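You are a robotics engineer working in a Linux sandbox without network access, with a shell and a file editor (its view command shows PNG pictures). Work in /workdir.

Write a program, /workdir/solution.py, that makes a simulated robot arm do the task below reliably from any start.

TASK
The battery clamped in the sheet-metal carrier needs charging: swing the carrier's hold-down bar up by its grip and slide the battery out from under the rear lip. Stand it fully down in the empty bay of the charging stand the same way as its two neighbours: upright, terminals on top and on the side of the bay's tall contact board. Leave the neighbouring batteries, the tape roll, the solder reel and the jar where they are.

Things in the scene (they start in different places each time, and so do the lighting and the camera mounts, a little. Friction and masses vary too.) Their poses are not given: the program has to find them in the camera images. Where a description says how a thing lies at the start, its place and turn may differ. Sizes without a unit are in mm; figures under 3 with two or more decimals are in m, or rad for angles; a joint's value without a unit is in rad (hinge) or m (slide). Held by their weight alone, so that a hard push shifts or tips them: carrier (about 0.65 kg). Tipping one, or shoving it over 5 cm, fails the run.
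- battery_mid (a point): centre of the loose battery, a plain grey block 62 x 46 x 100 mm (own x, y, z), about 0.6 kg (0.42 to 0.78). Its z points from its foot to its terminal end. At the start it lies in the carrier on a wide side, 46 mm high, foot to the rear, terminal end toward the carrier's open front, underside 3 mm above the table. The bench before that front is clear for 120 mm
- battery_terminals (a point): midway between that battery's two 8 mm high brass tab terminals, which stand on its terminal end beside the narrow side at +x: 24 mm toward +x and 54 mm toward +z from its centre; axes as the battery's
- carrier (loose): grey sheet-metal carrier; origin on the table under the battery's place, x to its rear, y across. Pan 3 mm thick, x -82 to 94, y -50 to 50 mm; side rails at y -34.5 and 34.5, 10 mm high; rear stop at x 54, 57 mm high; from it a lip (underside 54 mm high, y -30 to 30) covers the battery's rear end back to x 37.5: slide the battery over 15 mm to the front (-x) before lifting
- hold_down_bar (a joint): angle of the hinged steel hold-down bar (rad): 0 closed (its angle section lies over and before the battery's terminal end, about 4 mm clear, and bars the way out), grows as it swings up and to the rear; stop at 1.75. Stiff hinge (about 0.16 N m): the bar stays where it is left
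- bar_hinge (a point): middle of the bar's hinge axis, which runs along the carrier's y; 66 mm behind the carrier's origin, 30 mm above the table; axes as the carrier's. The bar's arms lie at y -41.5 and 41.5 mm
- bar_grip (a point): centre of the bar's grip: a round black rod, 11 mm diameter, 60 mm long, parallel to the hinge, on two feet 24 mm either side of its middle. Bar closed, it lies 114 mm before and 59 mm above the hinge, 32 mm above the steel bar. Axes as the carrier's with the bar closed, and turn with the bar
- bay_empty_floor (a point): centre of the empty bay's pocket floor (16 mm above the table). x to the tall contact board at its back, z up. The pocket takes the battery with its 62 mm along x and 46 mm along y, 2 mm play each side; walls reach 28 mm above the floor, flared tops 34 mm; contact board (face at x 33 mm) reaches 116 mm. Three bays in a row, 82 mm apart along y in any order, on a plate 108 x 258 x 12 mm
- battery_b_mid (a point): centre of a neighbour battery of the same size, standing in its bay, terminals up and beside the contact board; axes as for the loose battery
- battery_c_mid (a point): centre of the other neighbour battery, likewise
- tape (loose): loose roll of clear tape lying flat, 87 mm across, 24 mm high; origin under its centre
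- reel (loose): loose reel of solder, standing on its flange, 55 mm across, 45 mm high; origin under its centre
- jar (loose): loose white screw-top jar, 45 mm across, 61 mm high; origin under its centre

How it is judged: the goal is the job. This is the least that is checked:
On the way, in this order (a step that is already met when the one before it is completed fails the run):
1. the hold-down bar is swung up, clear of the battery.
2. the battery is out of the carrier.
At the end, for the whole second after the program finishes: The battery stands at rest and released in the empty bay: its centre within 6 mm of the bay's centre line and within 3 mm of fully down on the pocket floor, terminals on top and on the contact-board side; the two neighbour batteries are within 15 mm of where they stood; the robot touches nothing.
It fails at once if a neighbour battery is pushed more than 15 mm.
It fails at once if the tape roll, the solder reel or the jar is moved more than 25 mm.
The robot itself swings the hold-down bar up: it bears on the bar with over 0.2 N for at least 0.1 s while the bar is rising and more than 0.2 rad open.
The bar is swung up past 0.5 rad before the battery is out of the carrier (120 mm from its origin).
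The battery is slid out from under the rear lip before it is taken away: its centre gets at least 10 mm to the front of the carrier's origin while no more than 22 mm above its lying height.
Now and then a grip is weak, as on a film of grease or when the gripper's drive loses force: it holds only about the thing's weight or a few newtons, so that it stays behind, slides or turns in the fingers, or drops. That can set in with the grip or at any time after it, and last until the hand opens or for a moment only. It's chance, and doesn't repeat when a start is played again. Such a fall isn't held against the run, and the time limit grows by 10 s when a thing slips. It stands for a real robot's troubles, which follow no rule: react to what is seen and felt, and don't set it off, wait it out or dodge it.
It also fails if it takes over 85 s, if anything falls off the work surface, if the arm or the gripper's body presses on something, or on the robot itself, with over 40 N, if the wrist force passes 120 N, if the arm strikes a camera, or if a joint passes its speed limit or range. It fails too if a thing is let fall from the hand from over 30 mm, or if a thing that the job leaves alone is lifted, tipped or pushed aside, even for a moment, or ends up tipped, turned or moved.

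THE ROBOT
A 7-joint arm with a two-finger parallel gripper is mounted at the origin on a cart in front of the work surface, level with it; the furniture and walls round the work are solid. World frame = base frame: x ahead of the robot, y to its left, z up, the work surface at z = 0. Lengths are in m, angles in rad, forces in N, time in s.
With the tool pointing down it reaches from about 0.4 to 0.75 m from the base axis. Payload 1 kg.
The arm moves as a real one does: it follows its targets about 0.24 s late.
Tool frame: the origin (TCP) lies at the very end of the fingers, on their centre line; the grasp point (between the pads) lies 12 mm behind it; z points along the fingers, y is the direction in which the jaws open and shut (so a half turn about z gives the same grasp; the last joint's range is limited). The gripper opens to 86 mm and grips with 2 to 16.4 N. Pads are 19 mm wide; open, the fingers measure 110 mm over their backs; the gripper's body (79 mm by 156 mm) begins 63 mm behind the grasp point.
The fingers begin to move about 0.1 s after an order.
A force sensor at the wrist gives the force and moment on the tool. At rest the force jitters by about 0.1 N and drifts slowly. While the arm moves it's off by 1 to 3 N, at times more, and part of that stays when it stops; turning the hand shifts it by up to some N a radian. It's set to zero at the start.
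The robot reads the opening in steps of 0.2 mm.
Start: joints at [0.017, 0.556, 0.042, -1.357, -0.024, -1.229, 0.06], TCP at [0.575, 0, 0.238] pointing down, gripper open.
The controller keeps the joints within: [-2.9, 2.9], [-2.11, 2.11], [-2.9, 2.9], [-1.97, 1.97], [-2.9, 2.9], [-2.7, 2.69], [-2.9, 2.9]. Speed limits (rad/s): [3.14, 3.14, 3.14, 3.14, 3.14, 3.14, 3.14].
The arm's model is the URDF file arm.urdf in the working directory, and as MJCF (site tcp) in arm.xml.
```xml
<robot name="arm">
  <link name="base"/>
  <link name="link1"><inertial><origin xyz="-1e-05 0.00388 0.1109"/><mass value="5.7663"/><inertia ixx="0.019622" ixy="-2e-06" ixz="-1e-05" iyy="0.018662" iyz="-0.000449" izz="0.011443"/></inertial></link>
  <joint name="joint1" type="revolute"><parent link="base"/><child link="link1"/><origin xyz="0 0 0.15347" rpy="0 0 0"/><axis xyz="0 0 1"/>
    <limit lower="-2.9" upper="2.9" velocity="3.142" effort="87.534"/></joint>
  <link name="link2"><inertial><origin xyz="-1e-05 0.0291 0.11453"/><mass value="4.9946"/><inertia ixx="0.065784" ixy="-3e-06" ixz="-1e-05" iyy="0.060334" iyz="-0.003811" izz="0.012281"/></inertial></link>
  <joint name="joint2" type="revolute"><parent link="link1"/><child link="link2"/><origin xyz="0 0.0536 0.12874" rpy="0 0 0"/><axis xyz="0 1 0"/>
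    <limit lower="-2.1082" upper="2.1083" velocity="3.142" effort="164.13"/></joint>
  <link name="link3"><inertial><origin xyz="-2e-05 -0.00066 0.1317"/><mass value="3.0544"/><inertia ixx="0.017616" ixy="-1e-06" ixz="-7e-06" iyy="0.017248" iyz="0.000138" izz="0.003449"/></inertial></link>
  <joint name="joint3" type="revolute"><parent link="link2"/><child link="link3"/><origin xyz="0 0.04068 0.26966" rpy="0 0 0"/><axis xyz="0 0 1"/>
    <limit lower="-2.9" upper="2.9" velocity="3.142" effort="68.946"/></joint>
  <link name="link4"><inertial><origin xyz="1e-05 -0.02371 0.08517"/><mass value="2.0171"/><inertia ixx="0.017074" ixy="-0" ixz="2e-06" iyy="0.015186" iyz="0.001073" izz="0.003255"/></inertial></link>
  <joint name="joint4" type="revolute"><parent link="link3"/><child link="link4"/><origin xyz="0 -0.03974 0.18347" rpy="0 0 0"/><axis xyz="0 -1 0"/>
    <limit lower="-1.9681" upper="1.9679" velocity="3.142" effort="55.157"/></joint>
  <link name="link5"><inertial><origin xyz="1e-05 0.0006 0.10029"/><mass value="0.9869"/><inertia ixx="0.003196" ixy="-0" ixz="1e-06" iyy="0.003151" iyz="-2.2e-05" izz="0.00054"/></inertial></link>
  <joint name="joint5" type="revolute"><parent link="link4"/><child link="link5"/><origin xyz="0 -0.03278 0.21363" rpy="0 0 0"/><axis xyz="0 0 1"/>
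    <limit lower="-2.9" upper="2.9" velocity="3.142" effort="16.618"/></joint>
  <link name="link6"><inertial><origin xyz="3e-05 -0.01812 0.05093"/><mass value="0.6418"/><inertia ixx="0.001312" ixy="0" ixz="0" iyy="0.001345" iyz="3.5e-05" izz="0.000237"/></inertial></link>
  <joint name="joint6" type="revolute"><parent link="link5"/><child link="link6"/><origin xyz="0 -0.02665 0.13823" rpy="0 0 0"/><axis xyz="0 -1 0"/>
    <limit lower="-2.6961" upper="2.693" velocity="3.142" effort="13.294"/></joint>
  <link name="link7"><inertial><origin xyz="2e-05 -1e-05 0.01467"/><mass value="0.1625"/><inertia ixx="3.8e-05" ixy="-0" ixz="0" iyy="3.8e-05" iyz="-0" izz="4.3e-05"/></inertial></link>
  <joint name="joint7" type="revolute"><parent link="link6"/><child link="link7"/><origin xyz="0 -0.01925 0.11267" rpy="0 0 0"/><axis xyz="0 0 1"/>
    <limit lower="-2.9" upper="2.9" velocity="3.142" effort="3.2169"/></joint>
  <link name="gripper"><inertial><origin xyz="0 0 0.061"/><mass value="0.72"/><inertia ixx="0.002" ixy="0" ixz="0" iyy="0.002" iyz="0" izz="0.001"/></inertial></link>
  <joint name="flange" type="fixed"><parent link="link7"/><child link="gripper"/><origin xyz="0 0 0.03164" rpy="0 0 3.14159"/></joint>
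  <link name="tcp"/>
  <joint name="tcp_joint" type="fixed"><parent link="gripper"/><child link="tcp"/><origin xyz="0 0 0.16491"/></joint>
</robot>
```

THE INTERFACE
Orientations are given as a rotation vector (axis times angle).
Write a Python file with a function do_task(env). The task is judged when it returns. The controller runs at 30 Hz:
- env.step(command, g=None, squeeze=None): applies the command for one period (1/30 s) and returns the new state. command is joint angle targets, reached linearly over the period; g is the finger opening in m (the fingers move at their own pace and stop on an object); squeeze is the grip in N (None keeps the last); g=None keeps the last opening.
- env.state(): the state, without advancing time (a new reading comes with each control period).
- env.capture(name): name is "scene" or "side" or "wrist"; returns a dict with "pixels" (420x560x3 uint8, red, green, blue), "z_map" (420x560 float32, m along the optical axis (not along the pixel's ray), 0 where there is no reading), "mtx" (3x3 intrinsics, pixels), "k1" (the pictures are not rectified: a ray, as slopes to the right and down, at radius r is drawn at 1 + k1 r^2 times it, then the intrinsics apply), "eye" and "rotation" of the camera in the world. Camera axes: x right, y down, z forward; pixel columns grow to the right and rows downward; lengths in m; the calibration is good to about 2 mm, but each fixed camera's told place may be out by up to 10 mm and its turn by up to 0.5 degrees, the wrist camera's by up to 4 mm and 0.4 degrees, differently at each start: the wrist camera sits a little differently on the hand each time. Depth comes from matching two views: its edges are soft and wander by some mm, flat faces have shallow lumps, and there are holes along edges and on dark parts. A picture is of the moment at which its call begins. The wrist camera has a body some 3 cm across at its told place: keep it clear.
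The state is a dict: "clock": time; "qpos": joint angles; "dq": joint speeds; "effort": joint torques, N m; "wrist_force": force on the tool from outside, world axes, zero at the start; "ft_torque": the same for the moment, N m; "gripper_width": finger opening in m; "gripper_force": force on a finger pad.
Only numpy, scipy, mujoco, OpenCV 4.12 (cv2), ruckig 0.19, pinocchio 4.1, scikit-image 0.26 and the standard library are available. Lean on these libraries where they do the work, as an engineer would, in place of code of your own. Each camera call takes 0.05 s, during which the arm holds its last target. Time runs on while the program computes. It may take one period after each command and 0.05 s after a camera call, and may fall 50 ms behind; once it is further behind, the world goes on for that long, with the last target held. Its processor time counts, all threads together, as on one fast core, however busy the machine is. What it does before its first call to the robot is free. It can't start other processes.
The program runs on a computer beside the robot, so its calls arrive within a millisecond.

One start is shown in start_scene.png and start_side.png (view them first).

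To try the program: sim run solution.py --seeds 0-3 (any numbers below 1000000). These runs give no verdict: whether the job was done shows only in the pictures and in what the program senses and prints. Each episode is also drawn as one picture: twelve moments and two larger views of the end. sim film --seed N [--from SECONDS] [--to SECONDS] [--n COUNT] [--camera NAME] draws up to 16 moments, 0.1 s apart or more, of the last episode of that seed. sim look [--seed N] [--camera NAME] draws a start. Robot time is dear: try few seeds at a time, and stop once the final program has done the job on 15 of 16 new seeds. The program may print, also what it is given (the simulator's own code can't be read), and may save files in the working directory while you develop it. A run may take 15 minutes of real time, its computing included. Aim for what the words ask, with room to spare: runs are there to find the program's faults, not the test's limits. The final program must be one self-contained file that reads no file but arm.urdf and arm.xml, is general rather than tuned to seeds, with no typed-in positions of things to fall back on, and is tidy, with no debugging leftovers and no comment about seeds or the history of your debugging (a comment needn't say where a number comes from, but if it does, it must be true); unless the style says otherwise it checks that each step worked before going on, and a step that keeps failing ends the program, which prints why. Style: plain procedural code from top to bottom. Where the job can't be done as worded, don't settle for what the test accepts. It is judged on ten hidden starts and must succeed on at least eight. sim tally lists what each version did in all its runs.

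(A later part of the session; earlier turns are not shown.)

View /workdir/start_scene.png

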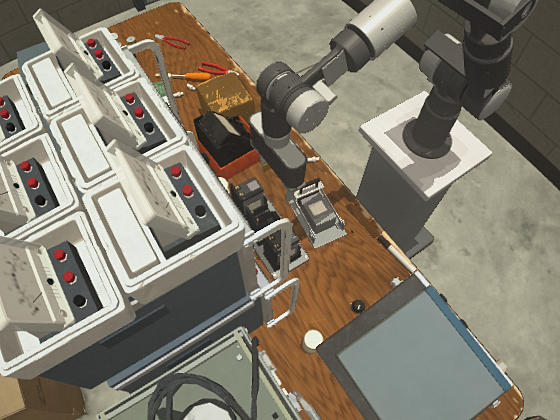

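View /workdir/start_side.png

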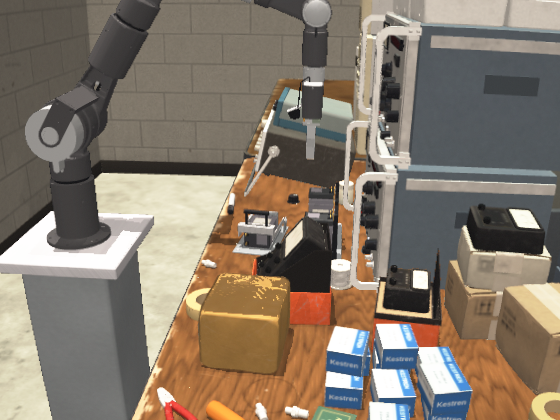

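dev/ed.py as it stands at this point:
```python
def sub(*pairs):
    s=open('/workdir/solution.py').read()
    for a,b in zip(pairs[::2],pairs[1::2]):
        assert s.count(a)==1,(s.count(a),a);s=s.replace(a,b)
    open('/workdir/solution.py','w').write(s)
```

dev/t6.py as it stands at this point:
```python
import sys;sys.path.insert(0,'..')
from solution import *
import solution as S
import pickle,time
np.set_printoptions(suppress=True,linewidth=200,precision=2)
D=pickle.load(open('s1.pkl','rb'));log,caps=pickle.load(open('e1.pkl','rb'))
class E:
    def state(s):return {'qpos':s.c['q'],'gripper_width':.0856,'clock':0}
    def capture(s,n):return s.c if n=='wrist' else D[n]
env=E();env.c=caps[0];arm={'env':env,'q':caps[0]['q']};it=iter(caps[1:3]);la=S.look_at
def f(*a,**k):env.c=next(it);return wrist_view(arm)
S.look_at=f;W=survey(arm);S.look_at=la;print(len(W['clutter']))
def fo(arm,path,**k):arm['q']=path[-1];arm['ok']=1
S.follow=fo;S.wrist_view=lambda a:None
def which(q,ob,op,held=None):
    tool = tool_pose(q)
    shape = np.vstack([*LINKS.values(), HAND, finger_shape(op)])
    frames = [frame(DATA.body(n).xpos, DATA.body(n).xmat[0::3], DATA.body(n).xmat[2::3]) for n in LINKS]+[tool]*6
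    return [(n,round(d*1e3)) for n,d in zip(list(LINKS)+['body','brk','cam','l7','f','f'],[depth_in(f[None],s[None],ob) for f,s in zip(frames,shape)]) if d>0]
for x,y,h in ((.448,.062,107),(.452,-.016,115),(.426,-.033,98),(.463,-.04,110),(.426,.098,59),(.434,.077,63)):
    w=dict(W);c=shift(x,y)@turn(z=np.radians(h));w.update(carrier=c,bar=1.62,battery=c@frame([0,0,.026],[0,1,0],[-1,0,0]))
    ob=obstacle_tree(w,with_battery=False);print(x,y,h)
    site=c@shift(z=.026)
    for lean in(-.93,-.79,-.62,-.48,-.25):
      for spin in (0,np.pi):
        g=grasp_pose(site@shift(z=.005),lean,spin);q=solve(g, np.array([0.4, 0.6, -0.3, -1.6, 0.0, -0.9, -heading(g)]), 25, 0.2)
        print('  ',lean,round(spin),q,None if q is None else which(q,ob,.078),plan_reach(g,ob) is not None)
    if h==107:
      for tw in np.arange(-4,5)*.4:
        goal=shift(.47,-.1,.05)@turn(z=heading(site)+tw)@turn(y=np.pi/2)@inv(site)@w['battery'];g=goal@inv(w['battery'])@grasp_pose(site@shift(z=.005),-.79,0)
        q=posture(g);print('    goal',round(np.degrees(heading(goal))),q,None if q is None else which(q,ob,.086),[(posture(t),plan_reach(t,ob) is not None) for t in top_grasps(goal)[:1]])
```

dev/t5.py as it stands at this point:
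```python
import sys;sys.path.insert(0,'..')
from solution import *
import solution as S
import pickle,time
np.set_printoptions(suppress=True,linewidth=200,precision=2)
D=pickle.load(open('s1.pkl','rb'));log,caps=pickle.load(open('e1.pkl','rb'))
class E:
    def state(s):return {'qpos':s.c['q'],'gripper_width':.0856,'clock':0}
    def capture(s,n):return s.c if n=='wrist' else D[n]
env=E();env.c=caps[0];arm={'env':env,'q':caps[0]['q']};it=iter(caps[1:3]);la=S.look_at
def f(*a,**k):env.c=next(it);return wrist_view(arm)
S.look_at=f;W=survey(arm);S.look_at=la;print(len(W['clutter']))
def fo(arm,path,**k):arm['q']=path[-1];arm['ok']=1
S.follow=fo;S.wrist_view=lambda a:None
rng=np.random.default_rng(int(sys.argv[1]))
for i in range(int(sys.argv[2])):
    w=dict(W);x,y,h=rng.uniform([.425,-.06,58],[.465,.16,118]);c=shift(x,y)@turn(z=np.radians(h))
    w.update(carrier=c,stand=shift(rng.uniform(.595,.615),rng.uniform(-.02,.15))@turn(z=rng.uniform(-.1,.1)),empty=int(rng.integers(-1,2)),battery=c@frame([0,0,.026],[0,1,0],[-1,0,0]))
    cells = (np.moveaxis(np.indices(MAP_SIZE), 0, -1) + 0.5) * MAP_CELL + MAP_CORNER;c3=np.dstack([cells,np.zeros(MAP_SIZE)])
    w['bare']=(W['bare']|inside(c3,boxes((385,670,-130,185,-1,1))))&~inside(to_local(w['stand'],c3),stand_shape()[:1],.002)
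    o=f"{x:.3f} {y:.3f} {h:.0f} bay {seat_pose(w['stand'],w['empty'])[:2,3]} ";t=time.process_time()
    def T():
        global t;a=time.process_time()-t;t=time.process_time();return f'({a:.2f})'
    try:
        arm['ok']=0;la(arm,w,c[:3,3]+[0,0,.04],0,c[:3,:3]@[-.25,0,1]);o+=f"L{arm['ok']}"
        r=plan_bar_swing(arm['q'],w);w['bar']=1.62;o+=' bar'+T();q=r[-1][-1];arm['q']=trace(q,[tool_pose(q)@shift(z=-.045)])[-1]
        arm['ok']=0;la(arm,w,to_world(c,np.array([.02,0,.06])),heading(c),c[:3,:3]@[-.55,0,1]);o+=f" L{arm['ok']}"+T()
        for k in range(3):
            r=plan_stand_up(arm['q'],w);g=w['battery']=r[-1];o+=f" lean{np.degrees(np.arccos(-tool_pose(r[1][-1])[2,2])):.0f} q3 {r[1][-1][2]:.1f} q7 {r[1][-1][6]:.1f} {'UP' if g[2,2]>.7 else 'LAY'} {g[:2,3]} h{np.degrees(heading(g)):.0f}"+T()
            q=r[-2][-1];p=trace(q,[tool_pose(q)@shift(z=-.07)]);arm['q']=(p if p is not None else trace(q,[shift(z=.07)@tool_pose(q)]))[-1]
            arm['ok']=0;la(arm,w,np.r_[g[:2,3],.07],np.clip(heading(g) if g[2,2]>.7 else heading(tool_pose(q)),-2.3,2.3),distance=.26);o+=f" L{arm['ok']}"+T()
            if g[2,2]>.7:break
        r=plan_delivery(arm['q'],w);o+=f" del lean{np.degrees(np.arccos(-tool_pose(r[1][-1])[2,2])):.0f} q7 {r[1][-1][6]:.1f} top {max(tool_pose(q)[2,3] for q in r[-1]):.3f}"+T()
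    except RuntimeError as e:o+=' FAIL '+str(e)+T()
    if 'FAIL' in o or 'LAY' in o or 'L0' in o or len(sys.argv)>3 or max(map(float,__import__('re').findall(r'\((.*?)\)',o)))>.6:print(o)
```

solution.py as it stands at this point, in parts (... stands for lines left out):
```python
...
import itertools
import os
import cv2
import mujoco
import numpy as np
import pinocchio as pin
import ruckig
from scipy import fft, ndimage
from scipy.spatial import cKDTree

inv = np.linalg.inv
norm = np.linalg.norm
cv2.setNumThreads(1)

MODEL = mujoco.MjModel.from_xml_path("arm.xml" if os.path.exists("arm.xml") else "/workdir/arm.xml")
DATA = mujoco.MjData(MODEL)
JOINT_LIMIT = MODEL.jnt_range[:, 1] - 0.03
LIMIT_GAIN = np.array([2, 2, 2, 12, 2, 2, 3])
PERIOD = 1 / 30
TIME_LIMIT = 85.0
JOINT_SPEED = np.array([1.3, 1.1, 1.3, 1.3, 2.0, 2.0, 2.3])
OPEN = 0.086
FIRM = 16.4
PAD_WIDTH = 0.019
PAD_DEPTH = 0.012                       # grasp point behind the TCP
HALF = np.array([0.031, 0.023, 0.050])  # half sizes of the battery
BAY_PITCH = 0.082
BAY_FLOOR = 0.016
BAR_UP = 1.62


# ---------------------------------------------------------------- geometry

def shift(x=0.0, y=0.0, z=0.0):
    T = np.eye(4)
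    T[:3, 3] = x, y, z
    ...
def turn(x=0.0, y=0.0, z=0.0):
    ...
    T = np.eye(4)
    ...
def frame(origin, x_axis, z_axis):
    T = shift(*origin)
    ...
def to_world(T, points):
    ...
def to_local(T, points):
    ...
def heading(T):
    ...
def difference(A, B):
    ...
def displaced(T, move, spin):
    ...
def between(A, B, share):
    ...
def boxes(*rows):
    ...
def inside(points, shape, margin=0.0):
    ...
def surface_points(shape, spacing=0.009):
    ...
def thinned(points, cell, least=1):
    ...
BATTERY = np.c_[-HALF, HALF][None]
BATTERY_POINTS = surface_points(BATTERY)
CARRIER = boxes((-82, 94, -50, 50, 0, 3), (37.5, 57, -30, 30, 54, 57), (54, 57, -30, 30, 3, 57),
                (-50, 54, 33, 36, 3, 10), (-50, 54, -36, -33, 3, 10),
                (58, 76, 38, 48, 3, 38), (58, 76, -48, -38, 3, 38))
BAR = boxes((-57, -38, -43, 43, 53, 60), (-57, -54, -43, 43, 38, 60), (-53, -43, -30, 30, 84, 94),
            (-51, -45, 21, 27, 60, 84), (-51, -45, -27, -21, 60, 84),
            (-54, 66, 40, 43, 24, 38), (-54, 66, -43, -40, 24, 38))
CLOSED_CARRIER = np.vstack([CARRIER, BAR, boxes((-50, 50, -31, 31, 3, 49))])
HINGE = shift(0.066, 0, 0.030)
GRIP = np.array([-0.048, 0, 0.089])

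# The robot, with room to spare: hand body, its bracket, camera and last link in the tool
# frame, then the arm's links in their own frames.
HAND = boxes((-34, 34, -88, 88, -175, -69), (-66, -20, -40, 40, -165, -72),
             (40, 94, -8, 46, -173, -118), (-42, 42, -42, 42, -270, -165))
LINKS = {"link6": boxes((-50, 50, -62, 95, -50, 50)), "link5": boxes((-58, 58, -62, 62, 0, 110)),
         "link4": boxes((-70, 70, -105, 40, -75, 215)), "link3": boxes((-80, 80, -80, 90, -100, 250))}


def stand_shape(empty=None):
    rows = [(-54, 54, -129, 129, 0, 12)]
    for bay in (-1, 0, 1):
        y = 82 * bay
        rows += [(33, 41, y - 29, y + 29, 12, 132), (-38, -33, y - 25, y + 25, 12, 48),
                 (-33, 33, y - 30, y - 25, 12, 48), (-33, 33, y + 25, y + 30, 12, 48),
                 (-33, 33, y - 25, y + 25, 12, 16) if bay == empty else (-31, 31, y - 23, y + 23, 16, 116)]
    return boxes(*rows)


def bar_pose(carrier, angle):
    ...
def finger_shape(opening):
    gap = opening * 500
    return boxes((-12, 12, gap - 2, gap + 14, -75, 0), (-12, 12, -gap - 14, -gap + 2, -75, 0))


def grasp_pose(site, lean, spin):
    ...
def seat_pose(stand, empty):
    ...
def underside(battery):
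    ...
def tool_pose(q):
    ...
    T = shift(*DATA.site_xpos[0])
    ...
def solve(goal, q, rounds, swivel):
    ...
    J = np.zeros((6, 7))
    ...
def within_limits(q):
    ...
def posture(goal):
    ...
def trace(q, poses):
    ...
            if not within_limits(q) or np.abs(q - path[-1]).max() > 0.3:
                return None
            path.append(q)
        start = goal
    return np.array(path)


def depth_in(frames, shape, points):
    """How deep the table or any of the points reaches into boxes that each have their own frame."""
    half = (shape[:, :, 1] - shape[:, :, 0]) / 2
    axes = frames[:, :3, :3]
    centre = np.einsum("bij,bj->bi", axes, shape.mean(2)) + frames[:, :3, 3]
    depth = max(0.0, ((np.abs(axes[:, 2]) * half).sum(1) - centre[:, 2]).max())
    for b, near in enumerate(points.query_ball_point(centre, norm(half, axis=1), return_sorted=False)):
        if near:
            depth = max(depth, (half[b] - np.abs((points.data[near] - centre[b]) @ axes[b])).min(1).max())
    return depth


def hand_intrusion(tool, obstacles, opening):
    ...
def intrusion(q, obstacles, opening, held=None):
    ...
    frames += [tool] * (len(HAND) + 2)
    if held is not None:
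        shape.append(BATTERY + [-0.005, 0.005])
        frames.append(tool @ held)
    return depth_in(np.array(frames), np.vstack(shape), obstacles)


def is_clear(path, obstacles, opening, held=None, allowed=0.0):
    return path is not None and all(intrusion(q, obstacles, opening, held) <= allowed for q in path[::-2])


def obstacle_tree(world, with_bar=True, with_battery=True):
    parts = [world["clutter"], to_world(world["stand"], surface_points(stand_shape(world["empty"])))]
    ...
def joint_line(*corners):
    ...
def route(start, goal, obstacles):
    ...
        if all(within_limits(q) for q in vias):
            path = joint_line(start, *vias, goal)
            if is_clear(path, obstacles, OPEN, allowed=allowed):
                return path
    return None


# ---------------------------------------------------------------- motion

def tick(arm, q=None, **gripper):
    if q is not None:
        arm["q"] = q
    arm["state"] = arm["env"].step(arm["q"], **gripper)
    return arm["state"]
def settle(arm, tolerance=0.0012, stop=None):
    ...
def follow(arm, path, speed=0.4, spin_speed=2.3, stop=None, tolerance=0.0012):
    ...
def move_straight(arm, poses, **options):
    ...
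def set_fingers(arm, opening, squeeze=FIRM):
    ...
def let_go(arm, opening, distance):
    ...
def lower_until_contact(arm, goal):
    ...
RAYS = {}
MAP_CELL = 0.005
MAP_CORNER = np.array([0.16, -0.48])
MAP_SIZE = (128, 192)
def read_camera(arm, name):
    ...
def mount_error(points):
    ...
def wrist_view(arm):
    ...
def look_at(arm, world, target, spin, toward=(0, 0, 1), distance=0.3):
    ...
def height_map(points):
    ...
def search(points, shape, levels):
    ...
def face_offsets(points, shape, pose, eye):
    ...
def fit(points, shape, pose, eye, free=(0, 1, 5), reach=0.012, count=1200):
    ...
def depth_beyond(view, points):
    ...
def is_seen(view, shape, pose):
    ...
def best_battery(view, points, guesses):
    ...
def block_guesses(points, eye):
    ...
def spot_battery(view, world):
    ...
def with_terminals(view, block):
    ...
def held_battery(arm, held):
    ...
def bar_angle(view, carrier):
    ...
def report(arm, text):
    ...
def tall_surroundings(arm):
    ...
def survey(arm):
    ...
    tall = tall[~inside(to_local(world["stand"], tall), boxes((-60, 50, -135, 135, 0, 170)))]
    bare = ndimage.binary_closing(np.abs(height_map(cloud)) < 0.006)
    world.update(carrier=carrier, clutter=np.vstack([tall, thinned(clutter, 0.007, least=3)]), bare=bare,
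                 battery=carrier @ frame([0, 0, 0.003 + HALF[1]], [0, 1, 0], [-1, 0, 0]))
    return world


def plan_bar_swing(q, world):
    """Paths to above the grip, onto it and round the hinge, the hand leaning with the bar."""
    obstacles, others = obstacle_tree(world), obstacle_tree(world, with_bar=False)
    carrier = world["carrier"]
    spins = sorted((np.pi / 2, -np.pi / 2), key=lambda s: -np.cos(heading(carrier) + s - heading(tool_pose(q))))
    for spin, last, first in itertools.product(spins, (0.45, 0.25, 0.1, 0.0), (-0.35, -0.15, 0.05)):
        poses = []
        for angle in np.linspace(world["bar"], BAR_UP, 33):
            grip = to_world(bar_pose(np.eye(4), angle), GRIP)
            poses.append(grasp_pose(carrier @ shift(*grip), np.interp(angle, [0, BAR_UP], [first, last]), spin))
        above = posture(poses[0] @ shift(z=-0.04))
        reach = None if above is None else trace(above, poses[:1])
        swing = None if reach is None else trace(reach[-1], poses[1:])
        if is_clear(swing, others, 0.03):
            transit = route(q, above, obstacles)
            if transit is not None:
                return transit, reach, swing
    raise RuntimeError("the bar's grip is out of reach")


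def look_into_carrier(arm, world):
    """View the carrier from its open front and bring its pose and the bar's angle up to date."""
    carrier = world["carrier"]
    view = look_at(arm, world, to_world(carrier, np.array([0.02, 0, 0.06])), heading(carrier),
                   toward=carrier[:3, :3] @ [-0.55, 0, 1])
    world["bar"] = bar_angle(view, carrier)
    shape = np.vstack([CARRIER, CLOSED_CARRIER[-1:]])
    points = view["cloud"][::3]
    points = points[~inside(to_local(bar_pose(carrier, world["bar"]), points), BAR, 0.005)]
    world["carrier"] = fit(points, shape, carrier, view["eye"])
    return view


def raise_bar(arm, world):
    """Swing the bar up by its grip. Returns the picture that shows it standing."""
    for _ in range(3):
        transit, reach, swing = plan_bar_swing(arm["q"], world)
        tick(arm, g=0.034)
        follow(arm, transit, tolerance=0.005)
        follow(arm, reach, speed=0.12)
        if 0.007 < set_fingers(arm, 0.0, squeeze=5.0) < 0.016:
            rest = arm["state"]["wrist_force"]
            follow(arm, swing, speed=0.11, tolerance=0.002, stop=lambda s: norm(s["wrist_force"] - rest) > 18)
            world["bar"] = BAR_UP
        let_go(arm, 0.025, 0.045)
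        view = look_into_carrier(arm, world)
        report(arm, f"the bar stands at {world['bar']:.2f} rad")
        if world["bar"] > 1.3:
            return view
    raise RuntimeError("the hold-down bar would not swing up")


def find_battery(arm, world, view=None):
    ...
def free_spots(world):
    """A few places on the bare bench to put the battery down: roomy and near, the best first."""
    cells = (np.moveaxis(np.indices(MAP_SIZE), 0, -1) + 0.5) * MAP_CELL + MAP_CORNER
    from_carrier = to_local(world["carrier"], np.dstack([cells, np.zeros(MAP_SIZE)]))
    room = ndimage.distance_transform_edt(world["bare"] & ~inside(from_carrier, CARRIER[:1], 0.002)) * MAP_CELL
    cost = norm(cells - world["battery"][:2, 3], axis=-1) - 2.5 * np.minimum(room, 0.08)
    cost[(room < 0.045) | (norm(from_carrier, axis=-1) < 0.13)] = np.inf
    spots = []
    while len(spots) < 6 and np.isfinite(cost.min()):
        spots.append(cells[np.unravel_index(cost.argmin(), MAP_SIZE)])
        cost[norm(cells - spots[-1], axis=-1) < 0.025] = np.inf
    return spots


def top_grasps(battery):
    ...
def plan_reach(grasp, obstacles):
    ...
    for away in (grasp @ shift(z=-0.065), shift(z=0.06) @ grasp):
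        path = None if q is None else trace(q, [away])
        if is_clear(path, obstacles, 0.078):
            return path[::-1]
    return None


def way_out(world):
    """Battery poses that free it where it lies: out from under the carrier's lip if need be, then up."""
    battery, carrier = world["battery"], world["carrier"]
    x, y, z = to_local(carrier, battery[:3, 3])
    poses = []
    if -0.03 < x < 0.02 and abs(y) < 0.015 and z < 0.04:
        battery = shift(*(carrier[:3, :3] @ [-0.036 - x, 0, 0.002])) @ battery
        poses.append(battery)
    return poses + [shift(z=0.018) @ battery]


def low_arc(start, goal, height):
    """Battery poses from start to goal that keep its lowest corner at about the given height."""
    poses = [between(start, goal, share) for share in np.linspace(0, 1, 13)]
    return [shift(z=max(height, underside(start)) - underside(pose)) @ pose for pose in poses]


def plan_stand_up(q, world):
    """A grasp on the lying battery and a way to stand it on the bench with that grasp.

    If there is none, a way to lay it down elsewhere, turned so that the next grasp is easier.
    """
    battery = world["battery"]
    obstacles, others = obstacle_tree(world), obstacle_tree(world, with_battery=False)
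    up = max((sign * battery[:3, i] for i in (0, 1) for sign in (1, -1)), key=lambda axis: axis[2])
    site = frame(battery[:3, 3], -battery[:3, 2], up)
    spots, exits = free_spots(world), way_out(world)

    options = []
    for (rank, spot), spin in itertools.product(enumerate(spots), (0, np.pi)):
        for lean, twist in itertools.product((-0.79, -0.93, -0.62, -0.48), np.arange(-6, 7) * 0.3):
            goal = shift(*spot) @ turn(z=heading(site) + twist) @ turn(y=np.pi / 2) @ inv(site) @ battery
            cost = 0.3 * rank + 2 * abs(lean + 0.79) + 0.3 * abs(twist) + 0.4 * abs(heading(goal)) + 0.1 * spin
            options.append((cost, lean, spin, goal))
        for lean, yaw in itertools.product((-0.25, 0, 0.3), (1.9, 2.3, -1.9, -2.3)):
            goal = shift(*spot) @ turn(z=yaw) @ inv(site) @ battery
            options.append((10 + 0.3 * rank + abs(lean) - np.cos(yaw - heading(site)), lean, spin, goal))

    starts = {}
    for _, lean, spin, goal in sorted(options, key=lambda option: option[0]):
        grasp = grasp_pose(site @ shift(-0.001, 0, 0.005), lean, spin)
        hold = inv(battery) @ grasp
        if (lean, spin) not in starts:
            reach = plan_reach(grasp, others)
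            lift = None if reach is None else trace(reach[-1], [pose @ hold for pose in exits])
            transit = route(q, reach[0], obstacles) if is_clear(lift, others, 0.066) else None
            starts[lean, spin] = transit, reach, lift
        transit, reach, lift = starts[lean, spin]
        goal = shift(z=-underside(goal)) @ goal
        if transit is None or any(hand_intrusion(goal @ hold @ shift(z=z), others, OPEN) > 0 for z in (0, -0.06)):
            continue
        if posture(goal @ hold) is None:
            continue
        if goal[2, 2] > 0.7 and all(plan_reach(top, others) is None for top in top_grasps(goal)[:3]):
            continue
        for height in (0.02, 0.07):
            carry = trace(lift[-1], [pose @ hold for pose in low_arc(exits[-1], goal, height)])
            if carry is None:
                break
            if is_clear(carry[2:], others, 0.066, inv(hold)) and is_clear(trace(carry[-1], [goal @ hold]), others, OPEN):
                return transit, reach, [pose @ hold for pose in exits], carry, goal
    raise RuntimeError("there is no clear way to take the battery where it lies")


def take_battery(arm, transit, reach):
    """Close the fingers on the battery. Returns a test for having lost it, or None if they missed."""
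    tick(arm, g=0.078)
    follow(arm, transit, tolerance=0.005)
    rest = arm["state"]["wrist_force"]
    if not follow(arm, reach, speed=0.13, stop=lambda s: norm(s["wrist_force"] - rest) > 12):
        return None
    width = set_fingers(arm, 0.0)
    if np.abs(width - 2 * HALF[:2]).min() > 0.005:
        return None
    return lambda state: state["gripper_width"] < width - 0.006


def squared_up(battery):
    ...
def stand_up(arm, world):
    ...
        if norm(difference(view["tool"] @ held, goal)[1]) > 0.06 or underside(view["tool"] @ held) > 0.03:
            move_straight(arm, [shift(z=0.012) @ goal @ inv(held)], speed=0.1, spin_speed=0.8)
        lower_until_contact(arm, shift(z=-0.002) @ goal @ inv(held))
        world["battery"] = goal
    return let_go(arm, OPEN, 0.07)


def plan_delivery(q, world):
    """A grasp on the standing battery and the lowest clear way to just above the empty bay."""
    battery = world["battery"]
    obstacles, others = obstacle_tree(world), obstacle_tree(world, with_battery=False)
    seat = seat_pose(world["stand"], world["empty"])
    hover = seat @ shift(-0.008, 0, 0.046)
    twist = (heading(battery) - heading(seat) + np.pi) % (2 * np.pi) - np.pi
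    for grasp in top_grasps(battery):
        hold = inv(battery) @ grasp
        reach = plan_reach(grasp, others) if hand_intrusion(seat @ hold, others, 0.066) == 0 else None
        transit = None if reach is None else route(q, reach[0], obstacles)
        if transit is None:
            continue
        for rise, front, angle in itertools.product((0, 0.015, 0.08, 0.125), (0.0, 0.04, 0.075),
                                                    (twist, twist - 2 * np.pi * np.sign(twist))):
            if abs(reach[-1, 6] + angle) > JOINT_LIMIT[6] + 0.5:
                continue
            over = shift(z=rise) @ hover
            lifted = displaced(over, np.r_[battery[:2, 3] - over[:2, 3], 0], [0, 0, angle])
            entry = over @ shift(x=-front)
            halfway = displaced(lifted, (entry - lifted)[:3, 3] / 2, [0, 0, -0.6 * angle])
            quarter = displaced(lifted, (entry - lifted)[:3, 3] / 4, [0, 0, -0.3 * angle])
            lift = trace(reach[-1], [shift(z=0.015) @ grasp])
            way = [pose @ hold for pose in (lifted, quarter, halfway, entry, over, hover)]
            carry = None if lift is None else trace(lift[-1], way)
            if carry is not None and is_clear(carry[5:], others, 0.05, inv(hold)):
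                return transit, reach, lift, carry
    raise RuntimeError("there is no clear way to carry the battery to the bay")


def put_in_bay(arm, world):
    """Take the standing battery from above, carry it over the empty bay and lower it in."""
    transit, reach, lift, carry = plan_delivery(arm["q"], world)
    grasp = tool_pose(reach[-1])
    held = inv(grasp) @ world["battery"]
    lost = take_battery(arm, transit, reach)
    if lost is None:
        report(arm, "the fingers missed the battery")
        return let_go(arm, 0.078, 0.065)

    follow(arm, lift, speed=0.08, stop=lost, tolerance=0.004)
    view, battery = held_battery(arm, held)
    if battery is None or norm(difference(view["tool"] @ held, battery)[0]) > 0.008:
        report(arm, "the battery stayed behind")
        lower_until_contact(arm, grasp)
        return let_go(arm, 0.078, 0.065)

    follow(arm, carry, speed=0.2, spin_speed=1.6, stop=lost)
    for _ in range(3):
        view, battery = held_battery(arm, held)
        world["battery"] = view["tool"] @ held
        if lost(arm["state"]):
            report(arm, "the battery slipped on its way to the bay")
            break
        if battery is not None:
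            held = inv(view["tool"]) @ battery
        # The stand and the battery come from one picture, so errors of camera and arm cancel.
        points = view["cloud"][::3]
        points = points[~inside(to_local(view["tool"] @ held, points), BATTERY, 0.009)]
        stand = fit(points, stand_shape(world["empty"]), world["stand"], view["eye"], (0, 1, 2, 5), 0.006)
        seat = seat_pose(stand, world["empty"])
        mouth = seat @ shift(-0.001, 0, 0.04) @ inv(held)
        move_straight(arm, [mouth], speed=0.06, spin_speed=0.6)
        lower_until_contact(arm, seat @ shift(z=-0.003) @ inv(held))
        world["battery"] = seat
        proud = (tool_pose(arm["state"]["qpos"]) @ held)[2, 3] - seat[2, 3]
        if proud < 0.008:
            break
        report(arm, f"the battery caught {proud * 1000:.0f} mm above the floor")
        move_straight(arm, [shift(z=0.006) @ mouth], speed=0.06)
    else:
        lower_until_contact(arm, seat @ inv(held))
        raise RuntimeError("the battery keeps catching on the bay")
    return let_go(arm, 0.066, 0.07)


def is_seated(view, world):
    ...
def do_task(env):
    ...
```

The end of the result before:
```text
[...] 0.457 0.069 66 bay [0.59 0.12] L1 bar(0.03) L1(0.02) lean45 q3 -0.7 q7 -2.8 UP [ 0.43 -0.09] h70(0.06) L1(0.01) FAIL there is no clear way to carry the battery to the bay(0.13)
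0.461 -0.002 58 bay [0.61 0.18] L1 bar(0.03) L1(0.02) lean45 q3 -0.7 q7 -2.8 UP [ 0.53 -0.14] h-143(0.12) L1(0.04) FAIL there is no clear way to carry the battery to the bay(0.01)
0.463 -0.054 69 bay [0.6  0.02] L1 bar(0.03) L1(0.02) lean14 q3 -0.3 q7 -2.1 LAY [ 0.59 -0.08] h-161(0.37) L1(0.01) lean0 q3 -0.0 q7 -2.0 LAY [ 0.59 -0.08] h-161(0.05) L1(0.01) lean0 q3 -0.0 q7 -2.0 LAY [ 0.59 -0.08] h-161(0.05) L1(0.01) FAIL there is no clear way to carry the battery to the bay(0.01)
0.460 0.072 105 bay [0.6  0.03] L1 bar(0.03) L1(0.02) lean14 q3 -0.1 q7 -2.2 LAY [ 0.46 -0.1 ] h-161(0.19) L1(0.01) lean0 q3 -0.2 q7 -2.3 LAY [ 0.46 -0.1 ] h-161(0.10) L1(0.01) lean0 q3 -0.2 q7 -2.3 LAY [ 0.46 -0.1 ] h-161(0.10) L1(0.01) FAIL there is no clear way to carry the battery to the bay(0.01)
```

```bash
cd /workdir/dev; python3 - <<'E'
s=open('t5.py').read()
w=open('t6.py').read();w=w[w.index('def which'):w.index('for x,y,h in')]
s=s.replace("rng=np.random",w+'''
import collections
CN=collections.Counter()
def spy(n,why):
    f=getattr(S,n)
    def g(*a,**k):
        r=f(*a,**k);fr=sys._getframe(1);y=why(a,r)
        if y:CN[(fr.f_code.co_name[:10],fr.f_lineno,n,y)]+=1
        return r
    setattr(S,n,g)
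_solve=S.solve;last=[None]
def sv(*a):last[0]=_solve(*a);return last[0]
if os.environ.get('SPY'):
  S.solve=sv
  spy('trace',lambda a,r:r is None and ('nosol' if last[0] is None else str(np.nonzero(abs(last[0])>=JOINT_LIMIT)[0]+1)))
  spy('posture',lambda a,r:r is None and 'x');spy('hand_intrusion',lambda a,r:r>0 and 'x')
  def wc(a,r):
    if r or a[0] is None:return
    q=max(a[0][::-2],key=lambda q:intrusion(q,*a[1:]));return str([n for n,d in which(q,a[1],a[2])])
  spy('is_clear',wc)
rng=np.random''',1)
s=s.replace('''    o=f"{x''','''    w0=dict(w,carrier=None)
    if inside(to_local(c,obstacle_tree(w0).data),boxes((-202,94,-45,45,0.011e3,200))).any():continue
    CN.clear()
    o=f"{x''').replace(":print(o)",":print(o,*([sorted(CN.items())] if CN else []))").replace("range(3):","range(2):")
open('t5.py','w').write(s)
E
SPY=1 OMP_NUM_THREADS=1 python3 t5.py 0 100 | grep FAIL; grep -n "" ../solution.py | sed -n '/def plan_reach/,/def take_b/p' | grep -E "trace|posture|intrusion|is_clear"
```

```text
0.443 0.150 88 bay [0.6  0.17] L1 FAIL the bar's grip is out of reach(0.22) [(('plan_bar_s', 686, 'trace', '[7]'), 8), (('plan_bar_s', 687, 'is_clear', "['body', 'brk', 'l7', 'f']"), 1), (('plan_bar_s', 687, 'is_clear', "['body', 'brk']"), 1), (('plan_bar_s', 687, 'is_clear', "['body', 'l7', 'f']"), 3), (('plan_bar_s', 687, 'is_clear', "['body']"), 11)]
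0.426 0.098 59 bay [0.61 0.07] L1 bar(0.06) L1(0.03) FAIL there is no clear way to take the battery where it lies(0.06) [(('look_at', 447, 'posture', 'x'), 4), (('plan_bar_s', 684, 'posture', 'x'), 2), (('plan_bar_s', 687, 'is_clear', "['body']"), 2), (('plan_reach', 775, 'hand_intrusion', 'x'), 4), (('plan_reach', 777, 'posture', 'x'), 8), (('plan_stand', 829, 'trace', '[4]'), 2), (('route', 297, 'is_clear', "['f']"), 1)]
0.435 -0.007 111 bay [0.6 0. ] L1 bar(0.03) L1(0.04) lean14 q3 -0.2 q7 0.7 LAY [ 0.47 -0.15] h-161(0.71) L1(0.01) lean0 q3 -0.1 q7 -2.3 LAY [ 0.47 -0.15] h-161(0.06) L1(0.01) FAIL there is no clear way to carry the battery to the bay(0.01) [(('<genexpr>', 834, 'hand_intrusion', 'x'), 237), (('plan_reach', 775, 'hand_intrusion', 'x'), 22), (('plan_stand', 830, 'is_clear', "['body']"), 2), (('plan_stand', 836, 'posture', 'x'), 59), (('plan_stand', 841, 'trace', '[4]'), 6), (('plan_stand', 841, 'trace', '[7]'), 4), (('plan_stand', 844, 'is_clear', "['body', 'brk', 'f']"), 1), (('plan_stand', 844, 'is_clear', "['body', 'brk']"), 5), (('plan_stand', 844, 'is_clear', "['body', 'f']"), 1), (('plan_stand', 844, 'is_clear', "['body']"), 4), (('plan_stand', 844, 'is_clear', "['brk']"), 1), (('plan_stand', 844, 'is_clear', "['f']"), 3), (('plan_stand', 844, 'is_clear', "['link6']"), 6), (('plan_stand', 844, 'is_clear', '[]'), 9), (('route', 297, 'is_clear', "['f']"), 2)]
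0.448 0.062 107 bay [0.61 0.03] L1 bar(0.03) L1(0.03) lean14 q3 -0.2 q7 -2.3 LAY [ 0.47 -0.1 ] h-161(0.79) L1(0.01) lean0 q3 -0.1 q7 -2.2 LAY [ 0.47 -0.1 ] h-161(0.17) L1(0.01) FAIL there is no clear way to carry the battery to the bay(0.01) [(('<genexpr>', 834, 'hand_intrusion', 'x'), 214), (('plan_reach', 775, 'hand_intrusion', 'x'), 47), (('plan_reach', 780, 'is_clear', "['brk']"), 2), (('plan_stand', 830, 'is_clear', "['body']"), 2), (('plan_stand', 836, 'posture', 'x'), 147), (('plan_stand', 841, 'trace', '[4]'), 1), (('plan_stand', 844, 'is_clear', "['link6']"), 39), (('route', 297, 'is_clear', "['f']"), 1)]
0.450 0.151 80 bay [0.6  0.16] L1 FAIL the bar's grip is out of reach(0.22) [(('plan_bar_s', 686, 'trace', '[7]'), 8), (('plan_bar_s', 687, 'is_clear', "['body', 'brk', 'l7', 'f']"), 4), (('plan_bar_s', 687, 'is_clear', "['body', 'brk']"), 3), (('plan_bar_s', 687, 'is_clear', "['body']"), 9)]
0.457 0.011 106 bay [0.6  0.04] L1 bar(0.03) L1(0.03) lean14 q3 -0.1 q7 0.9 LAY [ 0.46 -0.15] h-161(0.09) L1(0.01) lean0 q3 -0.1 q7 -2.3 LAY [ 0.46 -0.15] h-161(0.06) L1(0.01) FAIL there is no clear way to carry the battery to the bay(0.01) [(('<genexpr>', 834, 'hand_intrusion', 'x'), 9), (('plan_deliv', 917, 'hand_intrusion', 'x'), 1), (('plan_reach', 775, 'hand_intrusion', 'x'), 25), (('plan_stand', 830, 'is_clear', "['body']"), 2), (('route', 297, 'is_clear', "['f']"), 1)]
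0.463 0.098 117 bay [0.61 0.15] L1 bar(0.03) L1(0.03) FAIL there is no clear way to take the battery where it lies(0.07) [(('plan_reach', 775, 'hand_intrusion', 'x'), 10), (('plan_stand', 830, 'is_clear', "['body']"), 4), (('route', 297, 'is_clear', "['f']"), 1)]
0.460 0.147 74 bay [ 0.59 -0.02] L1 FAIL the bar's grip is out of reach(0.22) [(('plan_bar_s', 686, 'trace', '[7]'), 8), (('plan_bar_s', 687, 'is_clear', "['body', 'brk', 'l7', 'f']"), 3), (('plan_bar_s', 687, 'is_clear', "['body', 'brk']"), 3), (('plan_bar_s', 687, 'is_clear', "['body', 'cam', 'l7', 'f']"), 1), (('plan_bar_s', 687, 'is_clear', "['body']"), 9)]
0.463 -0.054 69 bay [0.6  0.02] L1 bar(0.03) L1(0.03) lean14 q3 -0.3 q7 -2.1 LAY [ 0.59 -0.08] h-161(0.44) L1(0.01) lean0 q3 -0.0 q7 -2.0 LAY [ 0.59 -0.08] h-161(0.06) L1(0.01) FAIL there is no clear way to carry the battery to the bay(0.01) [(('<genexpr>', 834, 'hand_intrusion', 'x'), 355), (('plan_deliv', 917, 'hand_intrusion', 'x'), 5), (('plan_reach', 775, 'hand_intrusion', 'x'), 159), (('plan_reach', 780, 'is_clear', "['link6']"), 2), (('plan_stand', 830, 'is_clear', "['body']"), 2), (('plan_stand', 836, 'posture', 'x'), 66), (('plan_stand', 844, 'is_clear', '[]'), 5), (('route', 297, 'is_clear', "['f']"), 1)]
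775:    if hand_intrusion(grasp, obstacles, 0.078) > 0:
777:    q = posture(grasp)
779:        path = None if q is None else trace(q, [away])
780:        if is_clear(path, obstacles, 0.078):
829:            lift = None if reach is None else trace(reach[-1], [pose @ hold for pose in exits])
830:            transit = route(q, reach[0], obstacles) if is_clear(lift, others, 0.066) else None
834:        if transit is None or any(hand_intrusion(goal @ hold @ shift(z=z), others, OPEN) > 0 for z in (0, -0.06)):
836:        if posture(goal @ hold) is None:
841:            carry = trace(lift[-1], [pose @ hold for pose in low_arc(exits[-1], goal, height)])
844:            if is_clear(carry[2:], others, 0.066, inv(hold)) and is_clear(trace(carry[-1], [goal @ hold]), others, OPEN):
```

```bash
cd /workdir/dev; python3 - <<'E'
from ed import sub
s=open('../solution.py').read()
def cut(a,b): return s[s.index(a):s.index(b)]
sub(cut('# The robot, with room to spare','def stand_shape'),'''# The robot as rounded boxes: upper arm to wrist in their links' frames; then last link, hand
# body, its bracket and the camera in the tool frame. Two fingers and a held battery follow.
LINKS = ("link3", "link4", "link5", "link6")
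ROBOT = boxes((0, 0, -20, 30, -100, 185), (0, 0, -45, -20, 0, 170), (0, 0, -10, 10, 0, 90), (0, 0, -25, 55, 0, 0),
              (0, 0, 0, 0, -270, -170), (-12, 12, -66, 66, -160, -87), (-46, -20, -30, 30, -150, -87),
              (61, 73, 13, 25, -151, -139))
ROUNDING = np.array([0.065, 0.055, 0.045, 0.038, 0.030, 0.012, 0.010, 0.014, 0, 0, 0])
ROOM = np.array([0.02, 0.02, 0.02, 0.015, 0.015, 0.012, 0.012, 0.012, 0.003, 0.003, 0.008])  # wanted around each


''',
'''    return boxes((-12, 12, gap - 2, gap + 14, -75, 0), (-12, 12, -gap - 14, -gap + 2, -75, 0))''',
'''    return boxes((-10, 10, gap, gap + 12, -75, 0), (-10, 10, -gap - 12, -gap, -75, 0))''',
cut('def depth_in','def is_clear'),'''def crowding(frames, shape, first, obstacles):
    """Share of the wanted room that the table or an obstacle takes from the robot's parts: 1 is touching.

    Each box has its own frame; `first` is the number of the first of them among the parts.
    """
    rounding, room = ROUNDING[first:][:len(shape)], ROOM[first:][:len(shape)]
    half = (shape[:, :, 1] - shape[:, :, 0]) / 2
    axes = frames[:, :3, :3]
    centre = np.einsum("bij,bj->bi", axes, shape.mean(2)) + frames[:, :3, 3]
    gap = centre[:, 2] - (np.abs(axes[:, 2]) * half).sum(1)
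    for b, near in enumerate(obstacles.query_ball_point(centre, norm(half, axis=1) + rounding + room)):
        if near:
            outside = np.abs((obstacles.data[near] - centre[b]) @ axes[b]) - half[b]
            gap[b] = min(gap[b], norm(np.maximum(outside, 0), axis=1).min())
    return max(0.0, (1 - (gap - rounding) / room).max())


def hand_intrusion(tool, obstacles, opening):
    shape = np.vstack([ROBOT[len(LINKS):], finger_shape(opening)])
    return crowding(np.array([tool] * len(shape)), shape, len(LINKS), obstacles)


def intrusion(q, obstacles, opening, held=None):
    """Crowding of the whole robot; `held` is the pose of a carried battery in the tool frame."""
    tool = tool_pose(q)
    shape = np.vstack([ROBOT, finger_shape(opening), BATTERY])
    frames = np.array([tool] * len(shape))
    for T, name in zip(frames, LINKS):
        T[:3, :3], T[:3, 3] = DATA.body(name).xmat.reshape(3, 3), DATA.body(name).xpos
    if held is None:
        return crowding(frames[:-1], shape[:-1], 0, obstacles)
    frames[-1] = tool @ held
    return crowding(frames, shape, 0, obstacles)


''',
cut('def route','# ---------------------------------------------------------------- motion'),'''def route(start, goal, obstacles, allowed=0.0):
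    """Clear joint path for the empty hand: direct if possible, else over the top."""
    if intrusion(goal, obstacles, OPEN) > allowed:
        return None
    allowed = max(allowed, min(intrusion(start, obstacles, OPEN) + 0.05, 0.9))

    def raised(q, rise):
        return [solve(shift(z=rise) @ tool_pose(q), q, 6, 0.05)] if rise else []

    for by_rest, up, down in ((0, 0, 0), (0, 0, 0.06), (0, 0.06, 0), (0, 0.06, 0.06), (0, 0.13, 0),
                              (0, 0.13, 0.13), (1, 0.05, 0), (1, 0.1, 0.1)):
        rest = [np.r_[REST, q[6]] for q in (start, goal) if by_rest]
        vias = raised(start, up) + rest + raised(goal, down)
        if all(within_limits(q) for q in vias):
            path = joint_line(start, *vias, goal)
            if is_clear(path[2:], obstacles, OPEN, allowed=allowed):
                return path
    return None


def with_most_room(planner, arm, world, failure):
    """A plan that keeps all of the wanted room or, failing that, a good part of it."""
    plan = planner(arm["q"], world, 0.0) or planner(arm["q"], world, 0.65)
    if plan is None:
        raise RuntimeError(failure)
    return plan


''',
'PERIOD = 1 / 30','REST = np.array([0.1, 0.35, 0.0, -1.6, 0.0, -1.19])  # joints 1 to 6 with the hand high, pointing down\nPERIOD = 1 / 30',
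'BAR_UP = 1.62\n','',
'[:, 1] - 0.03','[:, 1] - 0.025',
cut('def plan_bar_swing','def look_into_carrier'),'''def plan_bar_swing(q, world, allowed):
    """Paths to above the grip, onto it and as far round the hinge as there is room, and that angle.

    The hand leans with the bar, so that the steel under the grip does not meet the fingers.
    """
    obstacles, others = obstacle_tree(world), obstacle_tree(world, with_bar=False)
    carrier = world["carrier"]
    spin = -np.pi / 2 * np.sign(heading(carrier))
    ends = ((1.62, 0.45), (1.62, 0.2), (1.45, 0.0), (1.3, -0.15), (1.15, -0.3), (1.0, -0.4))
    for (end, last), first in itertools.product(ends, (-0.35, -0.15, 0.05)):
        poses = []
        for angle in np.linspace(world["bar"], end, 33):
            grip = to_world(bar_pose(np.eye(4), angle), GRIP)
            poses.append(grasp_pose(carrier @ shift(*grip), np.interp(angle, [0, end], [first, last]), spin))
        above = posture(poses[0] @ shift(z=-0.04))
        reach = None if above is None else trace(above, poses[:1])
        swing = None if reach is None else trace(reach[-1], poses[1:])
        if is_clear(swing, others, 0.03, allowed=allowed):
            transit = route(q, above, obstacles, allowed)
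            if transit is not None and hand_intrusion(poses[-1] @ shift(z=-0.045), others, OPEN) <= allowed:
                return transit, reach, swing, end
    return None


''',
'''transit, reach, swing = plan_bar_swing(arm["q"], world)''','''transit, reach, swing, end = with_most_room(plan_bar_swing, arm, world, "the bar's grip is out of reach")''',
'world["bar"] = BAR_UP','world["bar"] = end','world["bar"] > 1.3','world["bar"] > 0.85 * end',
'len(spots) < 6','len(spots) < 8','axis=-1) < 0.025]','axis=-1) < 0.035]',
cut('def plan_reach','def way_out'),'''def plan_reach(grasp, obstacles, allowed):
    """Clear straight path of the open hand onto a grasp, or None."""
    if hand_intrusion(grasp, obstacles, 0.078) > allowed:
        return None
    q = posture(grasp)
    for away in (grasp @ shift(z=-0.07), shift(z=0.06) @ grasp):
        path = None if q is None else trace(q, [away])
        if is_clear(path, obstacles, 0.078, allowed=allowed):
            return path[::-1]
    return None


''',
'if -0.03 < x < 0.02','if -0.025 < x < 0.02','[-0.036 - x','[-0.03 - x',
cut('def plan_stand_up','def take_battery'),'''def lying_site(battery):
    """Frame at a lying battery's centre with x toward its foot and z up."""
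    up = max((sign * battery[:3, i] for i in (0, 1) for sign in (1, -1)), key=lambda axis: axis[2])
    return frame(battery[:3, 3], -battery[:3, 2], up)


def plan_shift(q, world, allowed, options):
    """The cheapest workable one of the (cost, lean, spin, goal) ways to move the lying battery."""
    battery, site, exits = world["battery"], lying_site(world["battery"]), way_out(world)
    obstacles, others = obstacle_tree(world), obstacle_tree(world, with_battery=False)
    starts, dead_ends = {}, set()
    for _, lean, spin, goal in sorted(options, key=lambda option: option[0]):
        grasp = grasp_pose(site @ shift(-0.001, 0, 0.005), lean, spin)
        hold = inv(battery) @ grasp
        if (lean, spin) not in starts:
            reach = plan_reach(grasp, others, allowed)
            lift = None if reach is None else trace(reach[-1], [pose @ hold for pose in exits])
            clear = is_clear(lift, others, 0.066, allowed=allowed)
            starts[lean, spin] = route(q, reach[0], obstacles, allowed) if clear else None, reach, lift
        transit, reach, lift = starts[lean, spin]
        if transit is None or goal.tobytes() in dead_ends:
            continue
        down = shift(z=-underside(goal)) @ goal
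        if any(hand_intrusion(down @ hold @ shift(z=z), others, OPEN) > allowed for z in (0, -0.07)):
            continue
        if plan_reach(down @ hold, others, allowed) is None:
            continue
        for height in (0.02, 0.07):
            carry = trace(lift[-1], [pose @ hold for pose in low_arc(exits[-1], down, height)])
            if carry is None:
                break
            leave = trace(carry[-1], [down @ hold, down @ hold @ shift(z=-0.07)])
            if is_clear(leave, others, OPEN, allowed=allowed) and is_clear(carry[2:], others, 0.066, inv(hold), allowed):
                if down[2, 2] < 0.7 or plan_delivery(leave[-1], {**world, "battery": down}, 0.65):
                    return transit, reach, [pose @ hold for pose in exits], carry, down
                dead_ends.add(goal.tobytes())
                break
    return None


def plan_stand_up(q, world):
    """A slanted grasp on the lying battery and a way to stand it on the bench with that grasp.

    If there is none, a way to lay it down elsewhere, turned so that the next grasp is easier.
    """
    site = lying_site(world["battery"])
    in_site = inv(site) @ world["battery"]
    standing, lying = [], []
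    for rank, spot in enumerate(free_spots(world)):
        for twist in np.arange(-6, 7) * 0.3:
            goal = shift(*spot) @ turn(z=heading(site) + twist) @ turn(y=np.pi / 2) @ in_site
            cost = 0.3 * rank + 0.3 * abs(twist) + 0.4 * abs(heading(goal))
            standing += [(cost + 2 * abs(lean + 0.79) + 0.1 * spin, lean, spin, goal)
                         for lean in (-0.79, -0.93, -0.62, -0.48, -0.36) for spin in (0, np.pi)]
        for yaw in (1.6, 2.0, -1.6, -2.0):
            goal = shift(*spot) @ turn(z=yaw) @ in_site
            if norm(spot - site[:2, 3]) > 0.03 or np.cos(yaw - heading(site)) < 0.85:
                lying += [(0.3 * rank + abs(lean) - np.cos(yaw - heading(site)), lean, spin, goal)
                          for lean in (-0.6, -0.25, -0.12, 0, 0.3) for spin in (0, np.pi)]
    for options, allowed in itertools.product((standing, lying), (0.0, 0.65)):
        plan = plan_shift(q, world, allowed, options)
        if plan is not None:
            return plan
    raise RuntimeError("there is no clear way to take the battery where it lies")


''',
'def plan_delivery(q, world):','def plan_delivery(q, world, allowed):',
'''plan_reach(grasp, others) if hand_intrusion(seat @ hold, others, 0.066) == 0 else None
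        transit = None if reach is None else route(q, reach[0], obstacles)''','''plan_reach(grasp, others, allowed) if hand_intrusion(seat @ hold, others, 0.066) <= allowed else None
        transit = None if reach is None else route(q, reach[0], obstacles, allowed)''',
'''others, 0.05, inv(hold)):
                return transit, reach, lift, carry
    raise RuntimeError("there is no clear way to carry the battery to the bay")''','''others, 0.05, inv(hold), allowed):
                return transit, reach, lift, carry
    return None''',
'''plan_delivery(arm["q"], world)''','''with_most_room(plan_delivery, arm, world, "there is no clear way to the bay")''',
)
s=open('t5.py').read()
s=s.replace("r=plan_bar_swing(arm['q'],w);w['bar']=1.62;o+=' bar'+T();q=r[-1][-1]","r=with_most_room(plan_bar_swing,arm,w,'bar');w['bar']=r[3];o+=f' bar{r[3]}'+T();q=r[2][-1]").replace("plan_delivery(arm['q'],w)","with_most_room(plan_delivery,arm,w,'deliv')")
a=s.index('def which');b=s.index('import collections')
s=s[:a]+'''def which(q,ob,op):
    tool=tool_pose(q);shape=np.vstack([ROBOT,finger_shape(op)])
    frames=[frame(DATA.body(n).xpos, DATA.body(n).xmat[0::3], DATA.body(n).xmat[2::3]) for n in LINKS]+[tool]*6
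    return [(n,d) for n,d in zip(list(LINKS)+['l7','body','brk','cam','f','f'],[crowding(f[None],s[None],i,ob) for i,(f,s) in enumerate(zip(frames,shape))]) if d>0]
'''+s[b:]
s=s.replace('[.465,.16,118]','[.465,.175,118]')
open('t5.py','w').write(s)
E
for i in 0 1 2; do OMP_NUM_THREADS=1 python3 t5.py $i 100 > o$i.txt & done; wait; cat o?.txt
```

```text
3498
0.426 0.111 69 bay [0.61 0.07] L1 bar1.45(0.07) L1(0.01) lean14 q3 -0.7 q7 -2.1 LAY [ 0.41 -0.06] h-178(0.89) L1(0.01) lean45 q3 0.1 q7 -2.6 UP [ 0.41 -0.06] h79(0.06) L1(0.01) del lean15 q7 -2.4 top 0.114(0.02)
0.434 0.086 63 bay [0.62 0.2 ] L1 bar1.62(0.03) L1(0.01) lean7 q3 -0.6 q7 1.4 LAY [ 0.49 -0.07] h-178(1.16) L1(0.01) lean28 q3 0.1 q7 0.8 UP [ 0.46 -0.09] h-161(0.41) L1(0.02) del lean15 q7 2.8 top 0.194(0.08)
0.426 0.109 59 bay [0.61 0.07] L1 bar1.62(0.04) L1(0.01) lean7 q3 -0.6 q7 1.5 LAY [ 0.48 -0.05] h-178(0.12) L1(0.01) lean45 q3 0.1 q7 -2.5 UP [ 0.48 -0.05] h-144(0.08) L1(0.03) del lean15 q7 2.6 top 0.114(0.03)
0.428 0.138 62 bay [ 0.61 -0.03] L1 bar1.45(0.06) L1(0.01) lean14 q3 -0.7 q7 -2.0 LAY [ 0.47 -0.03] h-178(0.12) L1(0.01) lean45 q3 0.1 q7 -2.5 UP [ 0.47 -0.03] h-144(0.07) L1(0.03) del lean15 q7 2.7 top 0.114(0.02)
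0.435 -0.003 111 bay [0.6 0. ] L1 bar1.62(0.02) L1(0.01) lean45 q3 0.1 q7 -2.6 UP [ 0.48 -0.15] h-159(0.83) L1(0.03) del lean15 q7 2.7 top 0.114(0.04)
0.434 0.071 59 bay [0.61 0.18] L1 bar1.62(0.03) L1(0.01) lean7 q3 -0.6 q7 1.4 LAY [ 0.49 -0.08] h-178(0.13) L1(0.01) lean28 q3 0.1 q7 -2.3 UP [ 0.46 -0.1 ] h-161(0.34) L1(0.02) del lean7 q7 2.7 top 0.194(0.08)
0.463 0.108 117 bay [0.61 0.15] L1 bar1.62(0.02) L1(0.01) lean7 q3 -0.1 q7 1.1 LAY [ 0.51 -0.05] h-155(1.07) L1(0.01) lean36 q3 0.1 q7 0.6 UP [ 0.57 -0.06] h-52(0.42) L1(0.01) del lean15 q7 1.1 top 0.194(0.06)
3498
0.428 0.134 68 bay [0.6  0.12] L1 bar1.45(0.07) L1(0.01) lean21 q3 -0.8 q7 -2.3 UP [ 0.47 -0.06] h-151(0.74) L1(0.02) del lean15 q7 2.7 top 0.114(0.03)
0.433 0.153 59 bay [0.6  0.07] L1 bar1.45(0.06) L1(0.01) lean14 q3 -0.7 q7 -1.8 LAY [ 0.46 -0.02] h-178(0.13) L1(0.01) lean45 q3 0.1 q7 -2.5 UP [ 0.46 -0.02] h-161(0.10) L1(0.02) del lean15 q7 2.8 top 0.114(0.02)
0.457 0.082 110 bay [0.61 0.08] L1 bar1.62(0.02) L1(0.01) lean36 q3 0.1 q7 -2.5 UP [ 0.45 -0.09] h165(0.77) L1(0.01) del lean15 q7 2.8 top 0.114(0.04)
0.427 0.090 61 bay [0.6  0.08] L1 bar1.62(0.03) L1(0.02) lean7 q3 -0.6 q7 1.4 LAY [ 0.46 -0.08] h-178(0.13) L1(0.01) lean28 q3 0.1 q7 0.8 UP [ 0.46 -0.08] h-161(0.24) L1(0.02) del lean15 q7 2.8 top 0.114(0.03)
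3498
0.458 0.022 109 bay [0.6  0.07] L1 bar1.62(0.02) L1(0.01) lean0 q3 -0.3 q7 1.0 LAY [ 0.5  -0.14] h-155(0.14) L1(0.01) lean0 q3 -0.0 q7 -2.3 LAY [ 0.53 -0.13] h-155(0.09) L1(0.01) FAIL deliv(0.02)
0.430 0.083 67 bay [0.6  0.12] L1 bar1.62(0.02) L1(0.01) lean28 q3 -0.8 q7 -2.5 UP [ 0.47 -0.09] h-152(0.76) L1(0.04) del lean15 q7 2.7 top 0.194(0.08)
```

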